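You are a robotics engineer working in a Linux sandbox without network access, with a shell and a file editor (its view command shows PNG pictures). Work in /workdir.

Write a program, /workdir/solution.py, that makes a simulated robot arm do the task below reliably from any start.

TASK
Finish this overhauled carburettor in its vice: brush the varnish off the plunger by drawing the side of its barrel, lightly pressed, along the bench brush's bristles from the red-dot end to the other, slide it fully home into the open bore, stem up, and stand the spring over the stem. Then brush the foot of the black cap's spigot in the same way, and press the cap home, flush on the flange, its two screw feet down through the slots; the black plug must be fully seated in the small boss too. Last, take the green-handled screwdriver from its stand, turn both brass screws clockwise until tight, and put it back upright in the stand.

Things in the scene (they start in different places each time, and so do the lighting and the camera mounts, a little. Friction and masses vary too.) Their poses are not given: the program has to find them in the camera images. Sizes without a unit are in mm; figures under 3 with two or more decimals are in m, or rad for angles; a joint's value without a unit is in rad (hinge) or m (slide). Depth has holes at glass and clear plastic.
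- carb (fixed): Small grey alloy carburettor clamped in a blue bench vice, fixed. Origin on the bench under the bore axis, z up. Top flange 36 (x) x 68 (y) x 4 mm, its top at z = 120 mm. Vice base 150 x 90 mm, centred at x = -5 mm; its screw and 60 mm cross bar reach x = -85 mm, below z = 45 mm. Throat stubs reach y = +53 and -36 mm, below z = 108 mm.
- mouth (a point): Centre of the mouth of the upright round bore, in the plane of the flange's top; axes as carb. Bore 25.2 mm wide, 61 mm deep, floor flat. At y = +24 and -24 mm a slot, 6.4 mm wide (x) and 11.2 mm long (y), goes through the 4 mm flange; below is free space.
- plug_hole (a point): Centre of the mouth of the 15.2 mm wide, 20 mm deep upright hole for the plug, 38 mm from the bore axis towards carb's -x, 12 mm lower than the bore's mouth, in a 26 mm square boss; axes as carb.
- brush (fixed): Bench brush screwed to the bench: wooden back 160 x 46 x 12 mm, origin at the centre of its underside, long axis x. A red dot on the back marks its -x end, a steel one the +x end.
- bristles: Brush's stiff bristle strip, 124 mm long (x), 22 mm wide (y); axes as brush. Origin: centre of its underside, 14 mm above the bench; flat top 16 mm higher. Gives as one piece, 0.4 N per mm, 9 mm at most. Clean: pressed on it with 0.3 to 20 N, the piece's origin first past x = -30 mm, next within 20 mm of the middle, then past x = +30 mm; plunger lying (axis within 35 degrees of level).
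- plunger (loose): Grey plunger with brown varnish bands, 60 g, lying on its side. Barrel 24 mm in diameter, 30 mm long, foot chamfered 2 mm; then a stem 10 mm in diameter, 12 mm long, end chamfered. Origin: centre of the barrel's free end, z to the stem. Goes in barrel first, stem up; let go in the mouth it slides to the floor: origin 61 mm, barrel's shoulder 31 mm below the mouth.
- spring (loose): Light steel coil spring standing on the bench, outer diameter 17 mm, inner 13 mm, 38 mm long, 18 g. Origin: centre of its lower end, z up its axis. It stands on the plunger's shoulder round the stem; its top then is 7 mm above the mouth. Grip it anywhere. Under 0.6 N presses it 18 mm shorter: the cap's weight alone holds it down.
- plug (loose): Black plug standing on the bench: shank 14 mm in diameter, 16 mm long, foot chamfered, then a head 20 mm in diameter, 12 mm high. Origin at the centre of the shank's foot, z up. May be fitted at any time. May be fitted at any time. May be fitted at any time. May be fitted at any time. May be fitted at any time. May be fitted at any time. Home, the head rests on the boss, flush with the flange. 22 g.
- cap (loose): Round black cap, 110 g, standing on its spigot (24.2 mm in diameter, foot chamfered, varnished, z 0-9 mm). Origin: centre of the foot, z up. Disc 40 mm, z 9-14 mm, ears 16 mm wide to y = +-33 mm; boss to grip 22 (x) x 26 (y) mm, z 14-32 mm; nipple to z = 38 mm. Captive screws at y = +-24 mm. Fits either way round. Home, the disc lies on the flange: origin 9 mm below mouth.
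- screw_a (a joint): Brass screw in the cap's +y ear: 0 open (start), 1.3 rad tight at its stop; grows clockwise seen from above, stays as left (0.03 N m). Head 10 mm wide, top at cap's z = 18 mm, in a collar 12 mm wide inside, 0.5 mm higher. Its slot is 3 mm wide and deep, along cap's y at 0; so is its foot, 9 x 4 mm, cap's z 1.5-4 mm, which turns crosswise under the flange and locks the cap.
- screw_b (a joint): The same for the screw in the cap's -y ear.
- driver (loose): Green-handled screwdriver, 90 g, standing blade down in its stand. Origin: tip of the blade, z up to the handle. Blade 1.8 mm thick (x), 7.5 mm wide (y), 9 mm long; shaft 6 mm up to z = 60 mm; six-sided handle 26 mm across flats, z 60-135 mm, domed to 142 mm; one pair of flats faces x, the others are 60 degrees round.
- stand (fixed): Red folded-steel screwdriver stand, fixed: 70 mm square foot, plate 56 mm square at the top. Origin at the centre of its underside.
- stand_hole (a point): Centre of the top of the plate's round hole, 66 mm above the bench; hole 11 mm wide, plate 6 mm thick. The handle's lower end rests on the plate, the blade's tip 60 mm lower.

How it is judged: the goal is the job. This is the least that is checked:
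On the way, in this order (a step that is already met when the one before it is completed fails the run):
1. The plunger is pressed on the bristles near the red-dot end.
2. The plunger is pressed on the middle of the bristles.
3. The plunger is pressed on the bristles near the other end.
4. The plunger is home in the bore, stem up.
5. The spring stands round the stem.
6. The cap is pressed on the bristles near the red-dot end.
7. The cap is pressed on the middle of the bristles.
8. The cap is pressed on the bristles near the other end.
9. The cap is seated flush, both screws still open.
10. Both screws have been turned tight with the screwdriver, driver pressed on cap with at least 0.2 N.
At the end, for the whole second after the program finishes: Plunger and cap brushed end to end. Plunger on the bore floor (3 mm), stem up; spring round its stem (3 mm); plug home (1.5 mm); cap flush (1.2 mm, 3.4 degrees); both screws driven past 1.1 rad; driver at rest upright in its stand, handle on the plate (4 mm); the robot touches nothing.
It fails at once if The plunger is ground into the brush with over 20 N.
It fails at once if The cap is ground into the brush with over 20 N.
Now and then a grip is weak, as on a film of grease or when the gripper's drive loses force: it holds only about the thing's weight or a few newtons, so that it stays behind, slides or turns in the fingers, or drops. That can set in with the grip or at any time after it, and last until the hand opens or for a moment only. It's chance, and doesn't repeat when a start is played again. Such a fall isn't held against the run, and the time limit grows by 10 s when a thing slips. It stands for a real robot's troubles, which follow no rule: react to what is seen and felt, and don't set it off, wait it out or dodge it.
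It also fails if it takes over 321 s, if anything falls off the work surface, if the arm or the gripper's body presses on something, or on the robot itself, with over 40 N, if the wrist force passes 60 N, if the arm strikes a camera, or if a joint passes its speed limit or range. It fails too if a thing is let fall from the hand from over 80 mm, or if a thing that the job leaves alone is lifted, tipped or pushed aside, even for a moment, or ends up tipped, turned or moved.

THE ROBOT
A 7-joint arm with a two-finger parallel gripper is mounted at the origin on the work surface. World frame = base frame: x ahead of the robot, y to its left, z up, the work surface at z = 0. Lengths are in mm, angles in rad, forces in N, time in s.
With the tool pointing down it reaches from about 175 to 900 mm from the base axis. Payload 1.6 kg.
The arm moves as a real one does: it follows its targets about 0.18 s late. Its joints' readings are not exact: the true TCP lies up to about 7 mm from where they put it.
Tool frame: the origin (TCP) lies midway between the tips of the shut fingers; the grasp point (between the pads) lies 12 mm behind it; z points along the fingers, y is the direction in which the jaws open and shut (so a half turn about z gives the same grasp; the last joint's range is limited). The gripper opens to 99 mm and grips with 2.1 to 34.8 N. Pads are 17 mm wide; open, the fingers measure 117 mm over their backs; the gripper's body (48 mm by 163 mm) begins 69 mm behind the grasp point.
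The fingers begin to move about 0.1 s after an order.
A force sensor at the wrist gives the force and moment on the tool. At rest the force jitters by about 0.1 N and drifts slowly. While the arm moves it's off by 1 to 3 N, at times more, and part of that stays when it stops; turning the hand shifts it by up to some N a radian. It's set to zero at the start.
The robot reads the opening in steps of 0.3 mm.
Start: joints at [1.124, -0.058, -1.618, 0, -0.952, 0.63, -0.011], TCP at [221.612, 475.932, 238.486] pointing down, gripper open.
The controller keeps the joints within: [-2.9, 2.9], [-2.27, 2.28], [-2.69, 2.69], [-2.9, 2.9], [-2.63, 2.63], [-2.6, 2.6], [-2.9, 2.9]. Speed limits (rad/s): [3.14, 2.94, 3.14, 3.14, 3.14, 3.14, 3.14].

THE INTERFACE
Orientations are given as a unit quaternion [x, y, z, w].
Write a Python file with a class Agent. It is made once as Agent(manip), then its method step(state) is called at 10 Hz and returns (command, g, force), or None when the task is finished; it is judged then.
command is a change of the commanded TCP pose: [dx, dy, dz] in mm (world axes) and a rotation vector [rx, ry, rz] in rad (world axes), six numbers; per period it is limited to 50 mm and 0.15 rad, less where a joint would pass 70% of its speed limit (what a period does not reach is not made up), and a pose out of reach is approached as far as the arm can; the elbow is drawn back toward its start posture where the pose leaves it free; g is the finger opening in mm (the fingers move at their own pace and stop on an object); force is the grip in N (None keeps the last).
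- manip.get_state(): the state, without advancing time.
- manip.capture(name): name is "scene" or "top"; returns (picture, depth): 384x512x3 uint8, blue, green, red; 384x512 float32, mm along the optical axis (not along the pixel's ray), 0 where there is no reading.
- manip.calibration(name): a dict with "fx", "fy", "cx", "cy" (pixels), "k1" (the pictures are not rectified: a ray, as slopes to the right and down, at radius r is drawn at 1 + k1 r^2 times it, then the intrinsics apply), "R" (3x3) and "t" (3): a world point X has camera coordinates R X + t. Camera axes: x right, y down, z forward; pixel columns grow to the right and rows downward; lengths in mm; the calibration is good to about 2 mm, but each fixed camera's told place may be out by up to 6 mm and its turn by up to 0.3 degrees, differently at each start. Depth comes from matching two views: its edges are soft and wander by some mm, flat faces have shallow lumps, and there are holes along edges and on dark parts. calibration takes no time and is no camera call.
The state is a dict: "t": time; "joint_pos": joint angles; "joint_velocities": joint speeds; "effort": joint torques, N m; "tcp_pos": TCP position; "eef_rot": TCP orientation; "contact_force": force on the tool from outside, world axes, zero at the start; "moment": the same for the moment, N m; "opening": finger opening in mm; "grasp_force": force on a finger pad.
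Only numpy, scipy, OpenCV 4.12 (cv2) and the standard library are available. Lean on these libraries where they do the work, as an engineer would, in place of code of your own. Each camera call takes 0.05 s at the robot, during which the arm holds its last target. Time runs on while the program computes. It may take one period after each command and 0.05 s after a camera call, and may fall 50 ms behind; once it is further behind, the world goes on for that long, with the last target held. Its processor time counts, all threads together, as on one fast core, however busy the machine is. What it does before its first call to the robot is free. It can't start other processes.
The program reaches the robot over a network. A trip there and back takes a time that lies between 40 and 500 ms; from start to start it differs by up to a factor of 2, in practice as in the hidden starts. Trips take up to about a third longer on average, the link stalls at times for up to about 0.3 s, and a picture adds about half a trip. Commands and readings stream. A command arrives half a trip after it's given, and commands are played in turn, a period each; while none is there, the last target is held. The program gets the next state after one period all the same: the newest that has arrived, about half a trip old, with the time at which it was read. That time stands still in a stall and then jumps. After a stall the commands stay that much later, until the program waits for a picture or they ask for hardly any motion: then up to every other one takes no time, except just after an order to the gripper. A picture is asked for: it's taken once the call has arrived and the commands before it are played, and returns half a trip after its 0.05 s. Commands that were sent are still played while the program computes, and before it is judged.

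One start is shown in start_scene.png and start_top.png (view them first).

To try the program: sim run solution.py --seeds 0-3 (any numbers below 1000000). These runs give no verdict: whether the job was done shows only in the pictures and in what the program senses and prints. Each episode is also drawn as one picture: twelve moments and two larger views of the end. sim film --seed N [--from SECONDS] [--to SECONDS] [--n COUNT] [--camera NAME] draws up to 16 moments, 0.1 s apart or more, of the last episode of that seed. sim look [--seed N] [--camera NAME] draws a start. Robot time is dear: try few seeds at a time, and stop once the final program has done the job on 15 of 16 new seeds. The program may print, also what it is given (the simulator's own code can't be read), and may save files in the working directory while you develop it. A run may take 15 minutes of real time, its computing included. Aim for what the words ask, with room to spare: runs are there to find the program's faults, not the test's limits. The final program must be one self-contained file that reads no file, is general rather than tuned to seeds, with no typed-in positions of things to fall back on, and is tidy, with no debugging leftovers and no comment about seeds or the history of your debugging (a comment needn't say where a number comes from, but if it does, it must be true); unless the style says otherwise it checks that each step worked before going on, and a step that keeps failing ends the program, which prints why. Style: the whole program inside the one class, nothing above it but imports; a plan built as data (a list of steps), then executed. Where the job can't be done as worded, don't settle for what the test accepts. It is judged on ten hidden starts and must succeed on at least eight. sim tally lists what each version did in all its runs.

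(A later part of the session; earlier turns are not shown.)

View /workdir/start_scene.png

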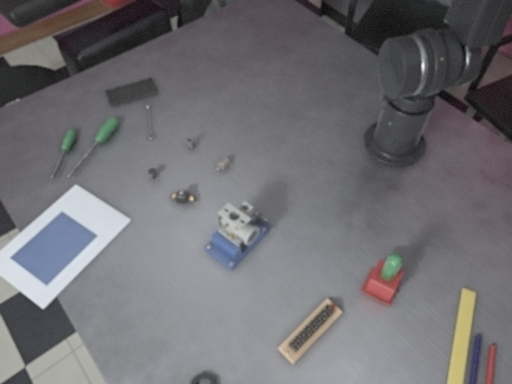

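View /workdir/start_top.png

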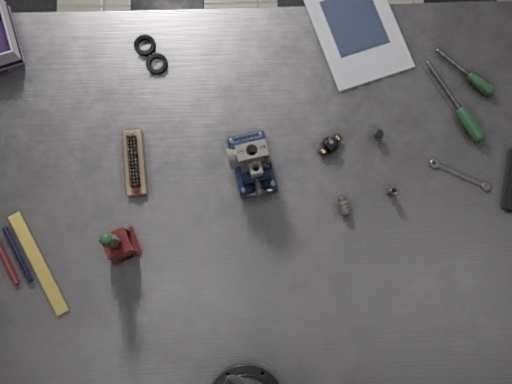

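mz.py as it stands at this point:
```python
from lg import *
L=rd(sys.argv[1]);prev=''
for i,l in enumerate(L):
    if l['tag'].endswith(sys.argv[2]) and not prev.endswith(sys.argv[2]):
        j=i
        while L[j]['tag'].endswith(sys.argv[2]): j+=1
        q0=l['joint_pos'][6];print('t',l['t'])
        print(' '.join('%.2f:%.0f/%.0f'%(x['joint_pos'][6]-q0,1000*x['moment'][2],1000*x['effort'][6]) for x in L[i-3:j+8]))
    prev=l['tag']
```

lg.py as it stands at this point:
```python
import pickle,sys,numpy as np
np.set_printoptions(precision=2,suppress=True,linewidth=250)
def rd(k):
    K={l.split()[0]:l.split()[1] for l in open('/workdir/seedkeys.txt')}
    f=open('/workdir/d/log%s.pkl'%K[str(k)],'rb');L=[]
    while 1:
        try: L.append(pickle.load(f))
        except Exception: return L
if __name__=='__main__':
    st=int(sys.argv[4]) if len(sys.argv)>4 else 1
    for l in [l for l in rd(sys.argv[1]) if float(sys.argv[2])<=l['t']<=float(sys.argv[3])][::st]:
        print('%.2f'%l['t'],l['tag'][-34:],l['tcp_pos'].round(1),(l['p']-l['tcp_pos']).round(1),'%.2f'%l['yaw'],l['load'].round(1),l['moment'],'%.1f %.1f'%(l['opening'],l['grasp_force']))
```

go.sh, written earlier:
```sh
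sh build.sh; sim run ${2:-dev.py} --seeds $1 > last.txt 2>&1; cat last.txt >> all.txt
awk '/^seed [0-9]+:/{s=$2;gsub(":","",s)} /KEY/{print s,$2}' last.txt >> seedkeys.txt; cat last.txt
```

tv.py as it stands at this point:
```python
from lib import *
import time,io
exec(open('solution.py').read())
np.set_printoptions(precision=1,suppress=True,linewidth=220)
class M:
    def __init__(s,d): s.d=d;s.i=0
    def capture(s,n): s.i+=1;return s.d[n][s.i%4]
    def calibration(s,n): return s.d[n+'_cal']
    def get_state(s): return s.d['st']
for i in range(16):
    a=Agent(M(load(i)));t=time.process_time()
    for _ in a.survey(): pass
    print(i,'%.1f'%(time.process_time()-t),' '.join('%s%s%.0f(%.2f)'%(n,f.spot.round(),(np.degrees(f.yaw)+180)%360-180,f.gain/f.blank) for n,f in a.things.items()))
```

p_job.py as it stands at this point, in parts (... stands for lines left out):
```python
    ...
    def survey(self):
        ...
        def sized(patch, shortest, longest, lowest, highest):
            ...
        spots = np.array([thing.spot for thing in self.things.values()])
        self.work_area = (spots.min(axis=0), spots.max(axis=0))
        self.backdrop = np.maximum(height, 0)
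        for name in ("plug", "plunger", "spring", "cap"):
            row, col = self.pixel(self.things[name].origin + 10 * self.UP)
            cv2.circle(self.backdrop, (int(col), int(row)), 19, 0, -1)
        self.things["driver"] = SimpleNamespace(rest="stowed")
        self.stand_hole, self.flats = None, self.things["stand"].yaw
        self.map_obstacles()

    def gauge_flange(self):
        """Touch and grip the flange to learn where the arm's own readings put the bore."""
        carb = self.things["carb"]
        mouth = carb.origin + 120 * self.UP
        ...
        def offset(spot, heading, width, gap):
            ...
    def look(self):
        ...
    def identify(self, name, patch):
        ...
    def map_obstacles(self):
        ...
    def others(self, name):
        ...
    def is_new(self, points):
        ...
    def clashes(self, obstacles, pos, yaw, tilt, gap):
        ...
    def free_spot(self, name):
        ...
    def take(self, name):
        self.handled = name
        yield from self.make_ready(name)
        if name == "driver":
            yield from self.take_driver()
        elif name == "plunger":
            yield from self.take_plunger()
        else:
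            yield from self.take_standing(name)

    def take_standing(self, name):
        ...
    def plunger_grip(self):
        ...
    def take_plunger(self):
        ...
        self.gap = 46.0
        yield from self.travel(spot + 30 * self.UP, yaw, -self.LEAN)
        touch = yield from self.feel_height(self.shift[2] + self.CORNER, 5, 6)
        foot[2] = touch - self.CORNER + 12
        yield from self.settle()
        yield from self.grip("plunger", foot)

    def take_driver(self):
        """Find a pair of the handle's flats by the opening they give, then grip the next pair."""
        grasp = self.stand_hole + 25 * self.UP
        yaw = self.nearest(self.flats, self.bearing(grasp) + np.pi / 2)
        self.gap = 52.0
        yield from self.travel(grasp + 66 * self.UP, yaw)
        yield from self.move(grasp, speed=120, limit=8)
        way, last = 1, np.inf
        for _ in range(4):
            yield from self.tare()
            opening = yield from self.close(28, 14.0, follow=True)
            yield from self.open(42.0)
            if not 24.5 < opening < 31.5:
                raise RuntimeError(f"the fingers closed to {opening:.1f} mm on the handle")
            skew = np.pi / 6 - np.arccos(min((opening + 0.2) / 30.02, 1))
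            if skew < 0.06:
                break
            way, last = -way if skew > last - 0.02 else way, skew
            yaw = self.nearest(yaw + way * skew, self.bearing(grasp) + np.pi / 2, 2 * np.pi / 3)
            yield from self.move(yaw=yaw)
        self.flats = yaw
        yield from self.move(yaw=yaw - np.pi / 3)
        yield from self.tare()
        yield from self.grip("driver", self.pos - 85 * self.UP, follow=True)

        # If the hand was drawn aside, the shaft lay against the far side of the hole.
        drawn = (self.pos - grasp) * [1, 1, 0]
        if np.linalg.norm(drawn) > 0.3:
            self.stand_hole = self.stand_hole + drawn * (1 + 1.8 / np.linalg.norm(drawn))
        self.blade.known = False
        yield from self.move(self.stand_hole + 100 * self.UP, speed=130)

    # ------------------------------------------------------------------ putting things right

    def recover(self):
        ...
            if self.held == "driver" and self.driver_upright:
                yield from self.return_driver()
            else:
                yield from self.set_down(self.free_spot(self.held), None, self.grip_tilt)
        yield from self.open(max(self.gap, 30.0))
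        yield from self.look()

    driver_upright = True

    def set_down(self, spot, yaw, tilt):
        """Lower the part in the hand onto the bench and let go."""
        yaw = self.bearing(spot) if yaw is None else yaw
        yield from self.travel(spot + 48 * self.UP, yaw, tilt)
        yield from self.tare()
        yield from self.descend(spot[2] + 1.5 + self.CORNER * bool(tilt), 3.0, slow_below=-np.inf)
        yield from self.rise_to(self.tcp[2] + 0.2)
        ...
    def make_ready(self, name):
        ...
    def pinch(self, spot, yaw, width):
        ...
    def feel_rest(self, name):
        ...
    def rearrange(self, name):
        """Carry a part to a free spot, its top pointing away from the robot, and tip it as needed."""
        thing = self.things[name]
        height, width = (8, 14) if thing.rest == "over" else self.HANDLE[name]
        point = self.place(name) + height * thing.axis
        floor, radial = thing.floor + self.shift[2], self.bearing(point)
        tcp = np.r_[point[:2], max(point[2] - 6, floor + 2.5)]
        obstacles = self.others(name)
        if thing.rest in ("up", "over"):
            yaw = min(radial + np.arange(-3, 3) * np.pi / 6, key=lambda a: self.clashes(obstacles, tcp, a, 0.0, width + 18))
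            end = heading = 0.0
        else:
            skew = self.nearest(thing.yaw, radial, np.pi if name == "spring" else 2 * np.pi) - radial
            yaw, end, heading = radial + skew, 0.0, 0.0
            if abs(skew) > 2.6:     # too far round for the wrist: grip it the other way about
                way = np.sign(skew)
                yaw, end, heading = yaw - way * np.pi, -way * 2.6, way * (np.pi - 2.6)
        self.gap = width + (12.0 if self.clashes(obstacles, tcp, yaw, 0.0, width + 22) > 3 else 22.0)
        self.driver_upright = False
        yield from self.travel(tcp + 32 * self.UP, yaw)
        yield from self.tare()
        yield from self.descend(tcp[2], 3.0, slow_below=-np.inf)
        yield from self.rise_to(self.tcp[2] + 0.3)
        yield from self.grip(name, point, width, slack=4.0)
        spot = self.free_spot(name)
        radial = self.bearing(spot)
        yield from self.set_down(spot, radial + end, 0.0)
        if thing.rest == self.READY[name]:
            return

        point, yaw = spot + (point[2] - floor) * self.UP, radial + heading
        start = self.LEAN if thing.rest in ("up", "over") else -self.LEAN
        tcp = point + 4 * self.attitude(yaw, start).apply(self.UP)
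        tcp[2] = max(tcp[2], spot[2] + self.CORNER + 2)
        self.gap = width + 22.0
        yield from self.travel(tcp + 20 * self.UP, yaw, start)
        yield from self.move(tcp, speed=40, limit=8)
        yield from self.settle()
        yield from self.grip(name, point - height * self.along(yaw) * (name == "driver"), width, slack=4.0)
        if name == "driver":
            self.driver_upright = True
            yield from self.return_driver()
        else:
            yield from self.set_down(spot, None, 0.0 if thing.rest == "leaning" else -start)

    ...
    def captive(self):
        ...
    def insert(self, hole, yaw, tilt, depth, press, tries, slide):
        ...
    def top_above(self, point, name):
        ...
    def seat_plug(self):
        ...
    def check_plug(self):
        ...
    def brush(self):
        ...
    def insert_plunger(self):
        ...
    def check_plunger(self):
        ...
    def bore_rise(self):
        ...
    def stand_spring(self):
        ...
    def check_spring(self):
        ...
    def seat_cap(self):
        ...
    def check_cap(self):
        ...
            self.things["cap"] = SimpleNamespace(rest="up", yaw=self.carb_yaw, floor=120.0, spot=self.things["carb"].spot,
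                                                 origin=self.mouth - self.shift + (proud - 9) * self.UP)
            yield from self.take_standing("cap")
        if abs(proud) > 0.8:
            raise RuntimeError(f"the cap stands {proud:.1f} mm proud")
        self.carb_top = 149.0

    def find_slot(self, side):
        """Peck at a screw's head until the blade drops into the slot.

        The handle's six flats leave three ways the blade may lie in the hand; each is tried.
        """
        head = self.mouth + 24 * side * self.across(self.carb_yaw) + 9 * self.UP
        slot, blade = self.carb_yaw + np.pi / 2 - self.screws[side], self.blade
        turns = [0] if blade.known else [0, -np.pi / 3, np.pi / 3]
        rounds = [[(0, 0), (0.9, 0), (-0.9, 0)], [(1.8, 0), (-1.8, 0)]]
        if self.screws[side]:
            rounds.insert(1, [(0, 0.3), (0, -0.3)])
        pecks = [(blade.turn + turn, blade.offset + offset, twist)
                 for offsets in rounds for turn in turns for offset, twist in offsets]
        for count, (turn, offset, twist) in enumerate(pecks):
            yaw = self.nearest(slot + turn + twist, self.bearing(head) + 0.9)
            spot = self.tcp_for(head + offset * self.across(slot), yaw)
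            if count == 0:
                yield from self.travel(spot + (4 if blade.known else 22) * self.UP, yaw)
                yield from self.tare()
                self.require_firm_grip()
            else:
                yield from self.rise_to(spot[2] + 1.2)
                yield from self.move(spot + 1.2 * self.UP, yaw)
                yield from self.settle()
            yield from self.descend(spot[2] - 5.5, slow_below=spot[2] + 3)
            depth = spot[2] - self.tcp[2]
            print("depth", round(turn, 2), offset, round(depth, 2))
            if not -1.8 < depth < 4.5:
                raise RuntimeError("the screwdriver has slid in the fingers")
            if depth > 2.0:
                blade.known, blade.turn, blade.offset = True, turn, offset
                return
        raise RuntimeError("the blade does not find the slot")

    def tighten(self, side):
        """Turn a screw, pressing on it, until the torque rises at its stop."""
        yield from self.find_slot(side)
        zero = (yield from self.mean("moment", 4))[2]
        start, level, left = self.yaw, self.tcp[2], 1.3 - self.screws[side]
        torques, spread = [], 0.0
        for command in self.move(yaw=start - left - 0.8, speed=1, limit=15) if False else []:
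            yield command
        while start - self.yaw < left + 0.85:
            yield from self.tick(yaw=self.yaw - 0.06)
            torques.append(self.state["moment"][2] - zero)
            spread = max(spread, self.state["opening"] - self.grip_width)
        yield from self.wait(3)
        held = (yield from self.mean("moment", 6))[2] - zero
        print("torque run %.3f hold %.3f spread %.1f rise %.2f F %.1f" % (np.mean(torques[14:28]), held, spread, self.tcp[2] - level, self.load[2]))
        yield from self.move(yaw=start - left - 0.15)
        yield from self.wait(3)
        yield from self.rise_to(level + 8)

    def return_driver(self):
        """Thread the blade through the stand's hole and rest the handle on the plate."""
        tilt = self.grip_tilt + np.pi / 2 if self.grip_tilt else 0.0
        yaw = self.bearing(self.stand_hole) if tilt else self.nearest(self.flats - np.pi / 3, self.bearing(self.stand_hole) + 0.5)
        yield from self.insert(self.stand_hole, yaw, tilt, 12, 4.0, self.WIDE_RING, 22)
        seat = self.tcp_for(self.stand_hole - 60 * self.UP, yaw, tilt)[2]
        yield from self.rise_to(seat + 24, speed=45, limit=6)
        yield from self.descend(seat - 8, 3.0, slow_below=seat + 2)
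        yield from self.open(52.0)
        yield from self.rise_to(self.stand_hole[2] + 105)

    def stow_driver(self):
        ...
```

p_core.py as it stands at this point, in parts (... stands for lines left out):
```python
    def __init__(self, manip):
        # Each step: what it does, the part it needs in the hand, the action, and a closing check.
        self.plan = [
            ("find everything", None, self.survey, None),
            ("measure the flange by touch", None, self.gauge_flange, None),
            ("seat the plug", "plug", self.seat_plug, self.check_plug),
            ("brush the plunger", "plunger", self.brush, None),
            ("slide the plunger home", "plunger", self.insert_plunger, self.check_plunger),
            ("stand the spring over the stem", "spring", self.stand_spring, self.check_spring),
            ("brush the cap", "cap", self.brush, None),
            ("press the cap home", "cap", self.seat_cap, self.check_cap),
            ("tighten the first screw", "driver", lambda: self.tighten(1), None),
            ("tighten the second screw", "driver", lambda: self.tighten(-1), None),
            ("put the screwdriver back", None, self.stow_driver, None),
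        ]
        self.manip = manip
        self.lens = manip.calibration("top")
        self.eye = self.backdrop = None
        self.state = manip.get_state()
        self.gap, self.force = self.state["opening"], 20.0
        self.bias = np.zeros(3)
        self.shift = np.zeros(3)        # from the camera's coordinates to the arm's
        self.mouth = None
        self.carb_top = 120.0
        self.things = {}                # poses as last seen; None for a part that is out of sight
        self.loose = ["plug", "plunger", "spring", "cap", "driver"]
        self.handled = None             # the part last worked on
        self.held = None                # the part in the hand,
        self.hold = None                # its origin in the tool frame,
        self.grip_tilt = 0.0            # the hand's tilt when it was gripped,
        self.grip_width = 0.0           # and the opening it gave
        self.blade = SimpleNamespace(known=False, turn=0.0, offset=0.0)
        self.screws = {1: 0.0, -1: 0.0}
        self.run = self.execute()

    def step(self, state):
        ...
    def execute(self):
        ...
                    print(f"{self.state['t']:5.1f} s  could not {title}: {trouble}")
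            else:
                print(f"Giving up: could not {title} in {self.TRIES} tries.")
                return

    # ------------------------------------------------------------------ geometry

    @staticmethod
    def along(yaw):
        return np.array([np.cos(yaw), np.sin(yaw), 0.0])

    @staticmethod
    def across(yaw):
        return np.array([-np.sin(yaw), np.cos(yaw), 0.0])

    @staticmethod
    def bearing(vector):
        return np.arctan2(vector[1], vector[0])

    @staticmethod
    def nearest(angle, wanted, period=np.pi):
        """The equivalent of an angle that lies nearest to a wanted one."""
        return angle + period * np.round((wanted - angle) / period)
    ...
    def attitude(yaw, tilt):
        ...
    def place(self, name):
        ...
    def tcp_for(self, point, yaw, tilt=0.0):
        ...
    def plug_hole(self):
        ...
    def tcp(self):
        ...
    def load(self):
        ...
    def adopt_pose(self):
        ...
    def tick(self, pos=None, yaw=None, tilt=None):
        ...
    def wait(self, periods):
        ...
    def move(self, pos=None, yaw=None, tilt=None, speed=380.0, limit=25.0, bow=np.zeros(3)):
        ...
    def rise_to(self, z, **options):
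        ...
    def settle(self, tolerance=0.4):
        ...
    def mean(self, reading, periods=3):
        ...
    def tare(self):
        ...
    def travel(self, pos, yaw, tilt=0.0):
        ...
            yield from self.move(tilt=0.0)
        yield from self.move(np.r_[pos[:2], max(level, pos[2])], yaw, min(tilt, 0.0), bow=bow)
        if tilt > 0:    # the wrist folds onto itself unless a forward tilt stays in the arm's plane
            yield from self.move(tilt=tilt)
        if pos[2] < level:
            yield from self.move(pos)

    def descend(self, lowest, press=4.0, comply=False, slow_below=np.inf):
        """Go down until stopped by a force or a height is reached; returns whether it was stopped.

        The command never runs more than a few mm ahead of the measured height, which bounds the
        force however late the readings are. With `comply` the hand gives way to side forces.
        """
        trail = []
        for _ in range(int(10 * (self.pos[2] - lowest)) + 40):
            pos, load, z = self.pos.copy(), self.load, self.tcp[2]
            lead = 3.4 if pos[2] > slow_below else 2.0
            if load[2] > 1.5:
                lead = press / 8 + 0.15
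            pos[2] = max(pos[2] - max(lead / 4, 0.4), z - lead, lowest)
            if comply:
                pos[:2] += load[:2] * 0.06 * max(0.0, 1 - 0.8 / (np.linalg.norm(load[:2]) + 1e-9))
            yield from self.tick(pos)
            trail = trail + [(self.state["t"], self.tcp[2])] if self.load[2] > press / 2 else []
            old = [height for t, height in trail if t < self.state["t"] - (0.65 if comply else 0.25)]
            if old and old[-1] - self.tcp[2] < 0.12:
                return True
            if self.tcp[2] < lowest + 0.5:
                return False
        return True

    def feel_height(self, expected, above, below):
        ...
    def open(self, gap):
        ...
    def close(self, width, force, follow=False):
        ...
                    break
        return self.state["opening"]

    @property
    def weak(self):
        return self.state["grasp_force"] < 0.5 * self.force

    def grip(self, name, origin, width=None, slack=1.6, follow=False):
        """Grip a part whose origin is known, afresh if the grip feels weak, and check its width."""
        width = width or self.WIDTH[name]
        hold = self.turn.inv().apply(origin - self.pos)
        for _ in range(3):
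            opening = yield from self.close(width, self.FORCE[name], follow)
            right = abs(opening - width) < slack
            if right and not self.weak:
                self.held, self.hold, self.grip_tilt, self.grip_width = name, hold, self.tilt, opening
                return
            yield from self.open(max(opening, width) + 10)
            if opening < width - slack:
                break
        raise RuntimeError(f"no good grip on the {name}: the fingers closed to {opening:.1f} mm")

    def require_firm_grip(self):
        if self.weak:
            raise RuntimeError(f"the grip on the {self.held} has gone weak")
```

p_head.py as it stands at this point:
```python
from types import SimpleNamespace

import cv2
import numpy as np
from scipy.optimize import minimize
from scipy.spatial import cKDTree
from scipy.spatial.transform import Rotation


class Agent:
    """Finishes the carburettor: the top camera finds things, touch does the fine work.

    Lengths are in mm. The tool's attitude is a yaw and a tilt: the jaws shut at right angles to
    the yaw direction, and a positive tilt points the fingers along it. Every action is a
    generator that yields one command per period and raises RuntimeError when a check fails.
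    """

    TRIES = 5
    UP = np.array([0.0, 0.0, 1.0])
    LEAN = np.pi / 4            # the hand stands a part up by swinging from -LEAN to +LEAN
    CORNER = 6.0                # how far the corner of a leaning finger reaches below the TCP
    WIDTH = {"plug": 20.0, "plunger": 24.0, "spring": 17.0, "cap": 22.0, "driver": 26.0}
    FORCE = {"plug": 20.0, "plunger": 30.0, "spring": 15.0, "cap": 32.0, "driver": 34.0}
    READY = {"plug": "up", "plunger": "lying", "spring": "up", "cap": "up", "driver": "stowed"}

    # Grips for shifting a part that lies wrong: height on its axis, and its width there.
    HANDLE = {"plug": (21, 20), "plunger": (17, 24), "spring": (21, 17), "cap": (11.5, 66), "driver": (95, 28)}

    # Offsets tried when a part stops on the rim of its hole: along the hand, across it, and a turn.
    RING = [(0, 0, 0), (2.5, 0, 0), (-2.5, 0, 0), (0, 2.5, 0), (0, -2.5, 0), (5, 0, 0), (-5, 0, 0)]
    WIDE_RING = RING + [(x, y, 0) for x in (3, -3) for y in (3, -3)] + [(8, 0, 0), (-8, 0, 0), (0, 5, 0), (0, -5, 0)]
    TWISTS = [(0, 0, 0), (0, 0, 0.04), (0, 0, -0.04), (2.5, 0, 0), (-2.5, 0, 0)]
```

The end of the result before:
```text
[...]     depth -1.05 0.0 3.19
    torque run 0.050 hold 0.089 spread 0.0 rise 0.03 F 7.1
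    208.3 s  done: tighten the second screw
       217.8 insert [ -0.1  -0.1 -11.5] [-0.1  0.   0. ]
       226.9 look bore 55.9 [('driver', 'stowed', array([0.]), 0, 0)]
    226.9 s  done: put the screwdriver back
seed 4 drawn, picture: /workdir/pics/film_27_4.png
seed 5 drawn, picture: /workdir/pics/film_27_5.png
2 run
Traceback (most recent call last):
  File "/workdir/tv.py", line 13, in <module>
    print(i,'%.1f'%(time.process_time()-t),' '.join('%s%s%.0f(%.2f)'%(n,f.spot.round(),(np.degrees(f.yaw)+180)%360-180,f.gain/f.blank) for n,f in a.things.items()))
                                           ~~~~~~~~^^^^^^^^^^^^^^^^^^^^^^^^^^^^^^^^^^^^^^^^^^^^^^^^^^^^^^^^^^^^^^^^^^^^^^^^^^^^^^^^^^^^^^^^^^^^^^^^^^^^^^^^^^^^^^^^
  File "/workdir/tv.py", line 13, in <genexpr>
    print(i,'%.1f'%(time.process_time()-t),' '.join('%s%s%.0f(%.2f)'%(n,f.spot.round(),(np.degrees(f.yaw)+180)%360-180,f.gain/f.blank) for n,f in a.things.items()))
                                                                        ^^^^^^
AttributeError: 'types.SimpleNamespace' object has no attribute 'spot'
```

```bash
cd /workdir; sed -i "s/for n,f in a.things.items())/for n,f in a.things.items() if n!='driver')/" tv.py; python3 mz.py 4 tighten;python3 mz.py 5 tighten; python3 lg.py 5 142.5 150 4; python3 lg.py 4 162 171 3; python3 - <<'E'
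from lg import *
for s in range(6):
    L=rd(s);w=False
    for l in L:
        x=l['gap']==0 and l['opening']>3 and 0.5<l['grasp_force']<0.5*l['f']
        if x and not w: t0=l
        if w and not x and l['t']-t0['t']>.25: print(s,'%.1f-%.1f'%(t0['t'],l['t']),t0['tag'],t0['held'],'%.1f'%p['grasp_force'])
        w=x;p=l
E
```

```text
t 166.1667
-0.00:7/-68 -0.00:6/-74 -0.00:3/-66 0.00:5/-67 0.00:2/-64 0.00:21/111 0.03:8/97 0.08:5/75 0.14:-0/85 0.20:-5/80 0.26:24/101 0.32:9/76 0.37:36/103 0.44:26/59 0.49:28/108 0.56:36/92 0.61:33/127 0.68:36/107 0.74:35/112 0.79:42/112 0.86:32/95 0.92:24/86 0.98:37/90 1.03:37/117 1.10:24/70 1.16:27/117 1.21:40/86 1.27:29/102 1.34:44/90 1.39:36/88 1.46:32/103 1.51:27/101 1.58:37/103 1.63:21/79 1.70:25/76 1.76:41/82 1.82:21/114 1.87:11/70 1.93:22/76 2.00:4/69 2.06:-13/73 2.11:-3/41 2.14:6/39 2.15:5/55 2.16:-8/65 2.16:5/61 2.16:10/70
t 178.3667
0.00:-5/1 0.00:14/-29 0.00:-5/-26 0.00:10/-52 -0.00:7/-14 0.00:7/53 0.03:8/76 0.08:5/70 0.14:2/46 0.19:-3/63 0.25:0/90 0.32:18/70 0.37:1/99 0.44:7/90 0.50:25/87 0.56:15/117 0.61:16/104 0.68:23/109 0.74:25/107 0.80:38/129 0.85:40/103 0.92:34/87 0.98:40/119 1.04:40/112 1.10:22/97 1.15:21/87 1.22:16/80 1.28:16/131 1.34:13/101 1.39:6/74 1.45:3/71 1.51:12/88 1.58:1/90 1.64:-4/95 1.70:23/94 1.76:28/107 1.82:14/123 1.88:49/149 1.93:19/92 2.00:28/104 2.06:13/86 2.11:19/64 2.14:19/95 2.15:35/87 2.16:30/73 2.16:24/74 2.16:30/110
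t 189.875
0.00:-1/82 0.00:8/70 0.00:11/67 0.00:-4/65 0.00:4/42 -0.00:6/39 0.01:10/99 0.05:2/78 0.10:-5/94 0.16:24/84 0.22:1/78 0.28:12/109 0.34:20/96 0.40:36/92 0.46:49/96 0.52:36/104 0.58:29/97 0.64:39/86 0.70:35/113 0.76:27/93 0.82:47/83 0.88:47/94 0.94:37/74 1.00:37/108 1.06:36/109 1.09:39/102 1.09:39/102 1.09:39/102 1.29:55/112 1.33:54/112 1.38:46/140 1.43:43/111 1.49:39/94 1.55:58/114 1.61:47/113 1.67:52/106 1.73:42/97 1.79:56/94 1.85:61/108 1.91:61/106 1.97:72/127 2.03:84/130 2.09:86/119 2.13:75/114 2.15:96/143 2.16:80/146 2.16:73/120
t 202.375
-0.00:-7/-15 -0.00:-7/-15 0.00:-0/-13 0.00:-1/-13 -0.00:-11/-5 0.00:1/46 0.02:-5/71 0.07:13/96 0.13:-2/59 0.18:6/52 0.24:12/67 0.30:34/111 0.36:22/99 0.42:47/106 0.48:41/69 0.54:41/100 0.60:50/133 0.65:54/88 0.72:46/110 0.78:57/114 0.84:59/83 0.90:36/99 0.96:22/115 1.02:28/121 1.08:51/133 1.14:33/127 1.20:49/93 1.26:45/90 1.32:43/99 1.38:59/96 1.44:60/127 1.50:52/97 1.56:54/108 1.62:60/101 1.68:49/108 1.74:52/111 1.80:51/115 1.86:59/105 1.92:79/126 1.98:75/128 2.04:87/96 2.10:86/89 2.14:86/91 2.15:95/113 2.16:84/121 2.16:77/139 2.16:81/131
142.57 take/take_driver/grip/close/close [345.  324.9  94.3] [ 0.1 -0.1  0.1] 0.62 [0.1 0.  0.7] [-0.   -0.01 -0.01] 25.8 33.8
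142.97 take/take_driver/move [345.  324.9  94.3] [ 0.1 -0.1  2.7] 0.62 [0.3 0.1 0.6] [ 0.01 -0.05 -0.  ] 25.8 33.8
143.38 take/take_driver/move [344.  324.   96.6] [ 0.1  1.  41.5] 0.62 [ 0.  -0.3 -1.6] [-0.    0.01 -0.  ] 25.8 33.8
143.78 take/take_driver/move [344.5 325.1 137.5] [-1.1 -0.1 31.8] 0.62 [-0.   0.4 -0.3] [ 0.01 -0.    0.  ] 25.8 12.5
144.18 hten/find_slot/travel/rise_to/move [343.3 325.  169. ] [ 0.1  0.  55. ] 0.62 [ 0.1  0.  -1. ] [ 0.   -0.01  0.  ] 25.8 11.7
144.57 tighten/find_slot/travel/move [343.8 325.5 221.4] [ 2.8 -4.2 38. ] 0.64 [ 0.6 -0.4 -1. ] [-0.   -0.02  0.01] 25.8 11.7
144.97 tighten/find_slot/travel/move [345.5 322.2 258. ] [ 60.6 -71.7   1.3] 0.85 [-0.3  0.4 -0.7] [0.04 0.03 0.01] 25.8 11.7
145.37 tighten/find_slot/travel/move [390.6 268.2 259. ] [ 105.3 -124.3    0.4] 1.18 [ 0.1 -0.2  0.6] [0.02 0.02 0.  ] 25.8 11.7
145.78 tighten/find_slot/travel/move [479.7 163.3 259.2] [ 75.9 -90.3   0.2] 1.40 [-0.3 -1.1 -1.2] [-0.01 -0.   -0.  ] 25.8 11.7
146.17 tighten/find_slot/travel/move [546.3  83.3 257.9] [ 12.4 -14.  -15.4] 1.41 [-0.7 -0.8 -1.4] [-0.05 -0.03  0.  ] 25.8 11.7
146.57 tighten/find_slot/tare/settle [558.   70.2 247.7] [ 0.7 -0.9 -8.3] 1.41 [-0.1 -0.3 -0.7] [-0.  0. -0.] 25.8 11.7
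146.97 tighten/find_slot/tare/mean [558.6  69.5 239.6] [ 0.1 -0.1 -0.2] 1.41 [-0.1  0.  -1. ] [-0.01  0.01  0.  ] 25.8 11.7
147.38 recover/wait [558.6  69.3 239.4] [0.1 0.  0. ] 1.41 [-0.1 -0.  -0.1] [-0.    0.02 -0.01] 25.8 11.7
147.77 /insert/insert/travel/rise_to/move [558.6  69.3 239.3] [ 0.1  0.  17. ] 1.41 [-0.2 -0.   0.2] [-0.    0.   -0.01] 25.8 11.7
148.18 n_driver/insert/insert/travel/move [559.2  69.4 256.9] [-26.   30.1   2.5] 1.32 [ 0.3 -0.2  0.1] [ 0.  0. -0.] 25.8 11.7
148.57 n_driver/insert/insert/travel/move [527.  106.9 259. ] [-76.   90.3   0.4] 1.02 [ 0.2 -0.6 -0.1] [-0.03 -0.02  0.  ] 25.8 11.7
148.97 n_driver/insert/insert/travel/move [446.5 203.6 260.3] [-77.7  91.3  -0.9] 0.72 [0.3 0.  0.3] [-0.01 -0.01 -0.01] 25.8 11.7
149.38 n_driver/insert/insert/travel/move [366.4 298.2 260.3] [-23.1  26.9  -5.5] 0.62 [-0.2  0.6 -0. ] [ 0.04  0.02 -0.01] 25.8 11.7
149.78 n_driver/insert/insert/travel/move [344.4 324.5 251. ] [ -1.    0.6 -58.1] 0.62 [0.1 0.2 0.5] [ 0.03 -0.02 -0.  ] 25.8 11.7
162.06 tighten/find_slot/descend [570.4  40.4 217.4] [ 0.5 -0.  -0.7] 2.29 [-0.3 -0.2  2.9] [-0.07  0.11  0.01] 25.8 34.0
162.36 tighten/find_slot/descend [570.6  40.4 217.1] [ 0.3  0.  -0.7] 2.29 [-1.1 -0.5  7.6] [-0.16  0.4  -0.  ] 25.8 34.0
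162.66 tighten/find_slot/rise_to/move [570.5  40.5 217.1] [ 0.3 -0.   1.5] 2.29 [-1.3 -0.6  7.6] [-0.18  0.4   0.  ] 25.8 34.0
162.97 tighten/find_slot/settle [570.8  40.5 217.5] [ 1.7 -0.6  1.1] 2.29 [-0.2 -0.   1.3] [ 0.01  0.06 -0.01] 25.8 34.0
163.27 tighten/find_slot/settle [572.   40.4 217.9] [ 0.5 -0.5  0.7] 2.29 [ 0.2 -0.1  0. ] [-0.   -0.02 -0.  ] 25.8 34.0
163.56 tighten/find_slot/settle [572.3  40.  218.3] [ 0.3 -0.1  0.3] 2.29 [ 0.2  0.  -0.1] [-0.01 -0.03 -0.  ] 25.8 34.0
163.86 tighten/find_slot/descend [572.4  39.9 218.3] [ 0.2 -0.  -1.2] 2.29 [ 0.3  0.  -0.1] [-0.01 -0.02  0.01] 25.8 34.0
164.16 tighten/find_slot/descend [572.7  39.9 218.1] [-0.1 -0.  -2. ] 2.29 [ 0.   0.1 -0.1] [ 0.   -0.01 -0.  ] 25.8 34.0
164.47 tighten/find_slot/descend [572.7  39.9 217.1] [-0.1 -0.  -0.7] 2.29 [-0.4 -0.1  3.7] [-0.05  0.13 -0.01] 25.8 34.0
164.76 tighten/find_slot/descend [572.4  39.9 215.6] [ 0.1 -0.  -0.7] 2.29 [ 0.4 -0.  -0.1] [-0.02 -0.07 -0.01] 25.8 34.0
165.07 tighten/find_slot/descend [572.3  39.9 215.4] [ 0.2 -0.  -2. ] 2.29 [ 0.4  0.  -0. ] [-0.01 -0.05  0.  ] 25.8 34.0
165.37 tighten/find_slot/descend [572.4  39.9 214.4] [ 0.1  0.  -0.7] 2.29 [-0.6 -0.3  5.4] [-0.12  0.21  0.01] 25.8 34.0
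165.66 tighten/find_slot/descend [572.5  39.8 214.3] [ 0.   0.  -0.7] 2.29 [-0.9 -0.4  7.7] [-0.12  0.32 -0.  ] 25.8 34.0
165.97 tighten/mean [572.5  39.8 214.3] [ 0.   0.  -0.6] 2.29 [-1.  -0.6  7.5] [-0.11  0.33  0.01] 25.8 34.0
166.26 tighten [572.5  39.8 214.3] [ 0.   0.  -0.6] 2.17 [-0.9 -0.4  7.6] [-0.11  0.32  0.  ] 25.8 34.0
166.57 tighten [572.6  39.8 214.3] [-0.1  0.1 -0.7] 1.99 [-0.5 -0.3  7.4] [-0.06  0.2   0.  ] 25.8 34.0
166.87 tighten [572.7  39.8 214.3] [-0.1  0.  -0.7] 1.81 [-1.  -0.4  7.2] [-0.06  0.22  0.02] 25.8 34.0
167.17 tighten [572.9  39.8 214.3] [-0.4  0.  -0.7] 1.63 [-0.7 -0.5  6.6] [-0.06  0.29  0.03] 25.8 34.0
167.46 tighten [572.9  39.8 214.3] [-0.4  0.  -0.7] 1.45 [-1.3 -0.   6.5] [-0.08  0.3   0.03] 25.8 34.0
167.76 tighten [572.9  39.8 214.3] [-0.4  0.1 -0.7] 1.27 [-0.7 -0.2  6.7] [-0.13  0.23  0.04] 25.8 34.0
168.07 tighten [572.8  39.8 214.3] [-0.3  0.1 -0.7] 1.09 [-1.7 -0.6  7.2] [-0.13  0.37  0.04] 25.8 34.0
168.37 tighten [573.4  39.8 214.3] [-0.9  0.  -0.7] 0.91 [0.  1.4 6.1] [ 0.31 -0.04  0.03] 25.8 34.0
168.67 tighten [573.4  39.9 214.3] [-0.9 -0.1 -0.7] 0.73 [-0.7  2.1  5.9] [0.48 0.11 0.04] 25.8 34.0
168.96 tighten [573.4  40.  214.3] [-0.9 -0.2 -0.7] 0.55 [0.3 2.3 6. ] [ 0.54 -0.05  0.03] 25.8 34.0
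169.27 tighten [573.5  40.  214.3] [-1.  -0.2 -0.6] 0.37 [0.5 2.  5.7] [ 0.45 -0.11  0.02] 25.8 34.0
169.56 tighten [573.5  40.  214.2] [-1.  -0.2 -0.6] 0.19 [0.1 2.1 5.4] [ 0.44 -0.12  0.01] 25.8 34.0
169.87 tighten/wait [573.5  40.5 214.2] [-0.9 -0.6 -0.6] 0.13 [-0.1  4.3  5.4] [ 1.14 -0.1  -0.01] 25.8 34.0
170.17 tighten/mean [573.5  40.9 214.1] [-0.9 -1.1 -0.5] 0.13 [0.1 5.  6.2] [ 1.22 -0.14  0.01] 25.8 34.0
170.47 tighten/mean [573.5  40.9 214.1] [-1.  -1.1 -0.5] 0.13 [0.1 5.1 6.2] [ 1.23 -0.13  0.01] 25.8 34.0
170.77 tighten/move [573.5  40.9 214.1] [-1.  -1.1 -0.5] 0.24 [0.1 4.9 6.2] [ 1.23 -0.13  0.  ] 25.8 34.0
1 120.8-121.2 take/take_driver/close/close None 2.6
2 29.2-37.9 take/take_standing/grip/close/close None 4.0
4 132.7-133.1 take/take_driver/close/close None 1.9
5 143.8-162.0 take/take_driver/move driver 11.7
```

```bash
cd /workdir; python3 - <<'E'
s=open('p_job.py').read()
a=s.index("    def take_driver");b=s.index("        # If the hand was drawn")
s=s[:a]+'''    def take_driver(self):
        """Centre the handle with two crossed pinches, then find a pair of its flats by the opening."""
        grasp = self.stand_hole + 25 * self.UP
        yaw = self.nearest(self.flats, self.bearing(grasp) + np.pi / 4, np.pi / 3)
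        self.gap = 52.0
        yield from self.travel(grasp + 66 * self.UP, yaw - np.pi / 2)
        yield from self.move(grasp, speed=130, limit=8)
        yield from self.tare()
        yield from self.close(28, 8.0, follow=True)
        way, last = 1, np.inf
        for _ in range(6):
            yield from self.open(42.0)
            yield from self.move(yaw=yaw)
            yield from self.tare()
            opening = yield from self.close(28, self.FORCE["driver"], follow=True)
            if not 24.5 < opening < 31.5:
                raise RuntimeError(f"the fingers closed to {opening:.1f} mm on the handle")
            skew = np.pi / 6 - np.arccos(min((opening + 0.2) / 30.02, 1))
            if skew > 0.045:
                way, last = -way if skew > last - 0.02 else way, skew
                yaw += way * skew
            elif not self.weak:
                break
        else:
            raise RuntimeError("no good grip on the handle's flats")
        self.flats = yaw
        self.note_grip("driver", [0, 0, 85])

'''+s[b:]
a=s.index("    def find_slot");b=s.index("    def return_driver")
s=s[:a]+'''    def find_slot(self, side):
        """Peck at a screw's head until the blade drops into the slot; returns the screw's angle.

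        The handle's six flats leave three ways the blade may lie in the hand; each is tried.
        A screw that has been worked on before may stand at any angle.
        """
        head = self.mouth + 24 * side * self.across(self.carb_yaw) + 9 * self.UP
        blade = self.blade
        turns = [0] if blade.known else [0, -np.pi / 3, np.pi / 3]
        angles = (1.3, 0.95, 0.6, 0.25) if side in self.turned else (0.0,)
        pecks = [(blade.turn + turn, blade.offset / 2 + offset, angle)
                 for offsets in ((0,), (0.9, -0.9), (1.8, -1.8)) for turn in turns for angle in angles for offset in offsets]
        for count, (turn, offset, angle) in enumerate(pecks):
            slot = self.carb_yaw + np.pi / 2 - angle
            yaw = self.nearest(slot + turn, self.bearing(head) + 0.9)
            spot = self.tcp_for(head + offset * self.across(slot), yaw)
            if count:
                yield from self.rise_to(spot[2] + 1.2)
                yield from self.move(spot + 1.2 * self.UP, yaw)
                yield from self.settle()
            else:
                nearby = np.linalg.norm(spot[:2] - self.pos[:2]) < 60
                yield from self.travel(spot + (5 if nearby else 22) * self.UP, yaw)
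                yield from self.tare()
            self.require_firm_grip()
            yield from self.descend(spot[2] - 5.5, slow_below=spot[2] + 3)
            depth = spot[2] - self.tcp[2]
            print("depth", round(turn, 2), offset, angle, round(depth, 2))
            if not -1.8 < depth < 4.5:
                raise RuntimeError("the screwdriver has slid in the fingers")
            if depth > 2.0:
                blade.known, blade.turn, blade.offset = True, turn, offset
                return angle
        blade.known = False
        raise RuntimeError("the blade does not find the slot")

    def tighten(self, side):
        """Turn a screw to its stop, pressing on it, and check that it resists there."""
        for _ in range(3):
            left = 1.3 - (yield from self.find_slot(side))
            zero = (yield from self.mean("moment", 5))[2]
            start, level = self.yaw, self.tcp[2]
            self.turned.add(side)
            idle = self.load
            while start - self.yaw < left + 0.8:    # the blade lags in the slot by up to 0.8 rad
                yield from self.tick(self.pos + self.give(self.load - idle), self.yaw - 0.06)
            yield from self.wait(3)
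            torque = (yield from self.mean("moment", 6))[2] - zero
            print("torque %.3f rise %.2f" % (torque, self.tcp[2] - level), self.load.round(1))
            tight = torque > (0.042 if left else 0.025) and self.tcp[2] - level < 1.0
            if tight:
                yield from self.move(yaw=self.yaw + 0.5)
            yield from self.rise_to(level + 7, speed=25)
            if tight:
                return
        raise RuntimeError("the screw does not come up against its stop")

'''+s[b:]
s=s.replace("""self.nearest(self.flats - np.pi / 3, self.bearing(self.stand_hole) + 0.5)""","self.flats")
s=s.replace("""        self.blade.known = False
        yield from self.move(self.stand_hole + 100""","""        yield from self.move(self.stand_hole + 100""")
s=s.replace("""        self.driver_upright = False
""","""        if name == "driver":
            self.driver_upright = self.blade.known = False
""").replace("    driver_upright = True\n\n","")
s=s.replace('''        self.flats = yaw
        self.note_grip''','''        self.blade.known &= abs(yaw - self.flats) < 0.3
        self.flats = yaw
        self.note_grip''')
open('p_job.py','w').write(s)
s=open('p_core.py').read()
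s=s.replace("        self.screws = {1: 0.0, -1: 0.0}\n","        self.driver_upright = True\n        self.turned = set()             # the screws that have been worked on\n")
s=s.replace("""                pos[:2] += load[:2] * 0.06 * max(0.0, 1 - 0.8 / (np.linalg.norm(load[:2]) + 1e-9))
""","""                pos += self.give(load)
""")
s=s.replace("""    def descend(""","""    @staticmethod
    def give(load):
        \"\"\"The level step by which the hand yields to a side force in one period.\"\"\"
        side = load * [1, 1, 0]
        return 0.06 * side * max(0.0, 1 - 0.8 / (np.linalg.norm(side) + 1e-9))

    def descend(""")
s=s.replace("""                self.held, self.hold, self.grip_tilt, self.grip_width = name, hold, self.tilt, opening
                return
""","""                return self.note_grip(name, self.turn.inv().apply(origin - self.pos))
""").replace("""        hold = self.turn.inv().apply(origin - self.pos)
""","").replace("slack=1.6, follow=False","slack=1.6").replace("self.FORCE[name], follow)","self.FORCE[name])")
s=s.replace("""    def require_firm_grip""","""    def note_grip(self, name, hold):
        self.held, self.hold = name, np.array(hold, float)
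        self.grip_tilt, self.grip_width = self.tilt, self.state["opening"]

    def require_firm_grip""")
open('p_core.py','w').write(s)
s=open('p_head.py').read()
s=s.replace("""    WIDE_RING = RING + [(x, y, 0) for x in (3, -3) for y in (3, -3)] + [(8, 0, 0), (-8, 0, 0), (0, 5, 0), (0, -5, 0)]""",
"""    WIDE_RING = [(0, 0, 0), (0, 3, 0), (0, -3, 0), (3, 0, 0), (-3, 0, 0), (3, 3, 0), (-3, 3, 0), (3, -3, 0),
                 (-3, -3, 0), (6, 0, 0), (-6, 0, 0), (0, 6, 0), (0, -6, 0), (9, 0, 0), (-9, 0, 0)]""")
open('p_head.py','w').write(s)
E
sh go.sh 4,6,7 | grep -v "^ *[0-9.]* \(close\|height\) \(68\|36\|20\|17\|24\|22\|err\)"; for s in 4 6 7; do python3 mz.py $s tighten | cut -c1-420; done
```

```text
seed 4: ran (188.49 s, 0.17 s of it while the program computed)
  peaks (forces smoothed over 0.04 s; joint_speed as a share of its limit): {'wrist_N': 17.95, 'joint_speed': 0.58}
  printed:
    KEY 69752
      0.6 s  done: find everything
       shift [4.8 4.7 3.4] dyaw 0.41 mouth [564.   17.4 123.4] standyaw -1
     19.4 s  done: measure the flange by touch
       37.2 insert [ -0.   -0.  -17.2] [0.3 0.1 0.7]
     42.3 s  done: seat the plug
     61.5 s  done: brush the plunger
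       69.7 insert [-0.  -0.6 -8.7] [ 1.1 -1.5  0.4]
       captive True
     74.2 s  done: slide the plunger home
     94.2 s  done: stand the spring over the stem
       98.9 close 26.0 -> 25.8  f 14/14.0 yaw 20 d [-0.2 -0.1  0. ] [-0.2 -0.3  1.7]
    114.5 s  done: brush the cap
       123.1 insert [ 0.4 -0.  -9. ] [-1.7 -0.3  9.3]
    128.4 s  done: press the cap home
       134.0 close 28.0 -> 26.9  f 8/7.8 yaw -31 d [-0.1  0.  -0.1] [ 0.  -0.2  0.3]
       138.0 close 28.0 -> 28.6  f 34/34.0 yaw 59 d [-0.3 -0.3 -0.1] [-0.7 -0.5  0.8]
       140.6 close 28.0 -> 26.9  f 34/34.0 yaw 72 d [-0.1 -0.1 -0.1] [0.2 0.  0.1]
       142.9 close 28.0 -> 26.4  f 34/34.0 yaw 76 d [-0.2  0.  -0.1] [ 0.  -0.   0.1]
    depth 0.0 0.0 0.0 2.99
    torque 0.059 rise 0.01 [-0.3  1.1  7.1]
    157.1 s  done: tighten the first screw
    depth 0.0 0.0 0.0 3.02
    torque 0.061 rise 0.03 [-0.   1.3  6.4]
    169.3 s  done: tighten the second screw
       178.7 insert [ -0.2  -0.  -11.8] [ 0.1 -0.   0.1]
       187.1 look bore 53.6 [('driver', 'stowed', array([0.]), 0, 0)]
    187.1 s  done: put the screwdriver back
seed 6: ran (213.77 s, 0.19 s of it while the program computed)
  peaks (forces smoothed over 0.04 s; joint_speed as a share of its limit): {'wrist_N': 15.09, 'joint_speed': 0.57}
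  printed:
    KEY 61746
      0.6 s  done: find everything
       shift [5.9 0.3 3.3] dyaw 0.75 mouth [537.8   1.3 123.3] standyaw 20
     19.7 s  done: measure the flange by touch
       37.8 insert [  0.3  -0.  -16. ] [-1.4  0.2  8.2]
     42.3 s  done: seat the plug
     56.1 s  could not brush the plunger: the plunger has shifted 8.0 mm in the fingers
       68.9 look bore 3.6 [('plunger', 'lying', array([537., 176.]), 380, 0.0), ('spring', 'up', array([ 566., -221.]), 2, 0.0), ('cap', 'up', array([ 586., -323.]), 155, 0.0), ('driver', 'stowed', array([0.]), 0, 0)]
     85.6 s  done: brush the plunger
       93.9 insert [ 0.3 -1.6 -8.6] [0.1 0.2 0.1]
       captive True
     98.4 s  done: slide the plunger home
    118.5 s  done: stand the spring over the stem
       123.0 close 26.0 -> 25.8  f 14/14.0 yaw -25 d [-0.1 -0.  -0. ] [-0.2 -0.   0.2]
    139.1 s  done: brush the cap
       147.9 insert [ 0.3 -0.1 -9. ] [-1.5 -0.4  8.6]
    153.0 s  done: press the cap home
       158.3 close 28.0 -> 28.8  f 8/8.0 yaw -10 d [ 0.   0.1 -0. ] [ 0.3 -0.1  0.1]
       162.4 close 28.0 -> 25.8  f 34/34.0 yaw 80 d [-0.1 -0.  -0.1] [-0.1  0.2 -0.1]
    depth 0.0 0.0 0.0 0.3
    depth -1.05 0.0 0.0 2.98
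    torque 0.046 rise 0.06 [0.1 1.4 6.2]
    180.1 s  done: tighten the first screw
    depth -1.05 0.0 0.0 0.18
    depth -1.05 0.9 0.0 3.06
    torque 0.055 rise 0.09 [-0.2  1.5  6. ]
    193.8 s  done: tighten the second screw
       204.3 insert [ -0.1  -0.  -11.9] [ 0.1 -0.1  0.3]
       212.4 look bore 63.2 [('driver', 'stowed', array([0.]), 0, 0)]
    212.4 s  done: put the screwdriver back
seed 7: ran (183.21 s, 0.21 s of it while the program computed)
  peaks (forces smoothed over 0.04 s; joint_speed as a share of its limit): {'wrist_N': 18.27, 'joint_speed': 0.56}
  printed:
    KEY 74131
      0.5 s  done: find everything
       shift [7.6 4.4 3.4] dyaw 0.63 mouth [543.1  54.2 123.4] standyaw 77
     19.4 s  done: measure the flange by touch
       37.5 insert [  0.3   0.  -16.2] [-1.4 -0.3  8.1]
     42.5 s  done: seat the plug
     62.1 s  done: brush the plunger
       70.2 insert [-0.1 -0.  -8.5] [-0.  -0.2  0.1]
       captive True
     74.5 s  done: slide the plunger home
     94.5 s  done: stand the spring over the stem
       99.4 close 26.0 -> 25.8  f 14/14.0 yaw -35 d [ 0.1 -0.1  0.1] [ 0.4 -0.3  1.5]
    115.2 s  done: brush the cap
       123.4 insert [ 0.6  0.  -8.7] [-1.2  0.1  8.3]
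    128.4 s  done: press the cap home
       133.6 close 28.0 -> 29.4  f 8/8.0 yaw -13 d [-0.   0.1 -0. ] [0.1 0.1 0.2]
       137.6 close 28.0 -> 26.1  f 34/34.0 yaw 77 d [-0.1 -0.  -0. ] [ 0.2 -0.1  0.2]
    depth 0.0 0.0 0.0 3.0
    torque 0.075 rise 0.04 [-0.1  0.3  6.8]
    151.8 s  done: tighten the first screw
    depth 0.0 0.0 0.0 2.96
    torque 0.074 rise 0.06 [-0.5  0.5  6.3]
    164.1 s  done: tighten the second screw
       173.8 insert [ -0.1  -0.  -11.7] [ 0.1 -0.1  0.3]
       181.9 look bore 60.7 [('driver', 'stowed', array([0.]), 0, 0)]
    181.9 s  done: put the screwdriver back
seed 4 drawn, picture: /workdir/pics/film_30_4.png
seed 6 drawn, picture: /workdir/pics/film_30_6.png
seed 7 drawn, picture: /workdir/pics/film_30_7.png
3 run
t 151.6
-0.00:-9/12 -0.00:-7/8 -0.00:-9/15 0.00:-6/-3 -0.00:11/8 0.01:-7/68 0.05:2/83 0.10:-0/64 0.15:2/82 0.22:-2/64 0.28:5/68 0.33:1/82 0.40:9/84 0.45:27/87 0.52:15/97 0.57:19/119 0.63:30/98 0.70:39/102 0.75:36/84 0.82:51/109 0.88:33/92 0.94:37/120 1.00:26/109 1.05:37/90 1.12:39/114 1.18:36/113 1.24:36/110 1.30:33/99 1.35:39/139 1.41:48/118 1.48:37/76 1.53:29/101 1.60:44/79 1.65:44/106 1.72:37/110 1.77:35/99 1.84:32/103 1.
t 163.8083
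0.00:-10/12 -0.00:4/-21 0.00:-0/-11 0.00:-7/-11 0.00:-9/-29 0.00:5/91 0.03:-16/57 0.07:-17/73 0.13:21/48 0.18:-1/81 0.25:8/69 0.31:7/62 0.37:9/75 0.43:20/70 0.49:18/80 0.54:45/106 0.61:37/98 0.67:37/113 0.73:41/97 0.78:28/117 0.85:35/103 0.90:37/93 0.97:42/83 1.03:32/94 1.09:39/80 1.14:35/111 1.21:44/113 1.27:31/113 1.32:46/102 1.39:27/85 1.45:51/114 1.50:41/118 1.56:42/106 1.62:41/121 1.69:46/86 1.75:37/119 1.81:35/
t 174.6167
0.00:-2/35 0.00:-10/60 -0.00:-8/75 0.00:-11/54 0.00:-20/61 0.00:-11/73 0.02:-18/69 0.06:-22/76 0.12:-1/83 0.17:-21/69 0.23:7/89 0.29:-6/108 0.35:14/115 0.41:17/108 0.47:27/94 0.53:31/109 0.60:22/94 0.66:27/127 0.71:23/109 0.77:10/85 0.82:16/114 0.89:21/86 0.95:20/116 1.02:14/113 1.08:16/109 1.13:6/89 1.20:27/89 1.26:31/72 1.31:19/112 1.37:35/104 1.44:24/103 1.50:22/117 1.55:6/125 1.61:-0/101 1.67:12/98 1.73:25/124 1.
t 188.3167
0.00:-20/47 0.00:-22/42 0.00:-22/56 0.00:-8/73 0.00:-15/51 0.00:2/96 0.03:-7/77 0.07:-15/62 0.13:-21/87 0.18:3/62 0.25:-9/57 0.30:-9/90 0.36:-5/108 0.42:18/92 0.49:3/101 0.54:21/110 0.61:24/96 0.66:30/89 0.72:13/108 0.79:36/69 0.85:30/86 0.91:23/118 0.96:17/97 1.03:19/88 1.08:14/115 1.14:29/118 1.21:22/79 1.27:25/102 1.32:26/88 1.38:17/92 1.45:25/121 1.50:23/103 1.56:16/98 1.63:15/97 1.69:28/108 1.75:8/88 1.81:22/99 
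t 146.3417
-0.00:6/14 -0.00:-12/17 0.00:-3/38 0.00:-21/14 -0.00:-1/26 0.01:-12/94 0.04:-7/91 0.09:-2/69 0.14:-1/72 0.21:-12/83 0.25:2/71 0.33:16/79 0.39:1/91 0.44:4/70 0.50:29/109 0.56:16/90 0.62:30/95 0.68:33/99 0.74:27/106 0.80:44/100 0.86:40/104 0.92:39/128 0.98:29/88 1.04:47/87 1.10:38/121 1.16:51/76 1.22:35/93 1.28:47/110 1.34:35/74 1.40:36/100 1.46:42/95 1.52:40/89 1.58:35/109 1.64:38/134 1.70:42/126 1.76:32/101 1.82:52/1
t 158.5417
0.00:-9/-14 0.00:-1/-16 0.00:-25/9 0.00:6/-28 0.00:11/-1 0.01:-4/90 0.03:2/84 0.09:6/49 0.14:0/87 0.20:-7/85 0.26:-1/85 0.32:11/66 0.38:19/91 0.44:14/86 0.50:22/123 0.56:39/80 0.62:29/105 0.68:24/95 0.74:25/68 0.80:30/113 0.86:36/110 0.92:29/86 0.98:28/88 1.04:34/103 1.10:32/93 1.16:39/106 1.22:28/122 1.28:30/113 1.34:38/96 1.40:20/105 1.46:39/82 1.52:52/86 1.58:50/121 1.64:36/102 1.70:36/93 1.76:31/75 1.82:29/115 1.
```

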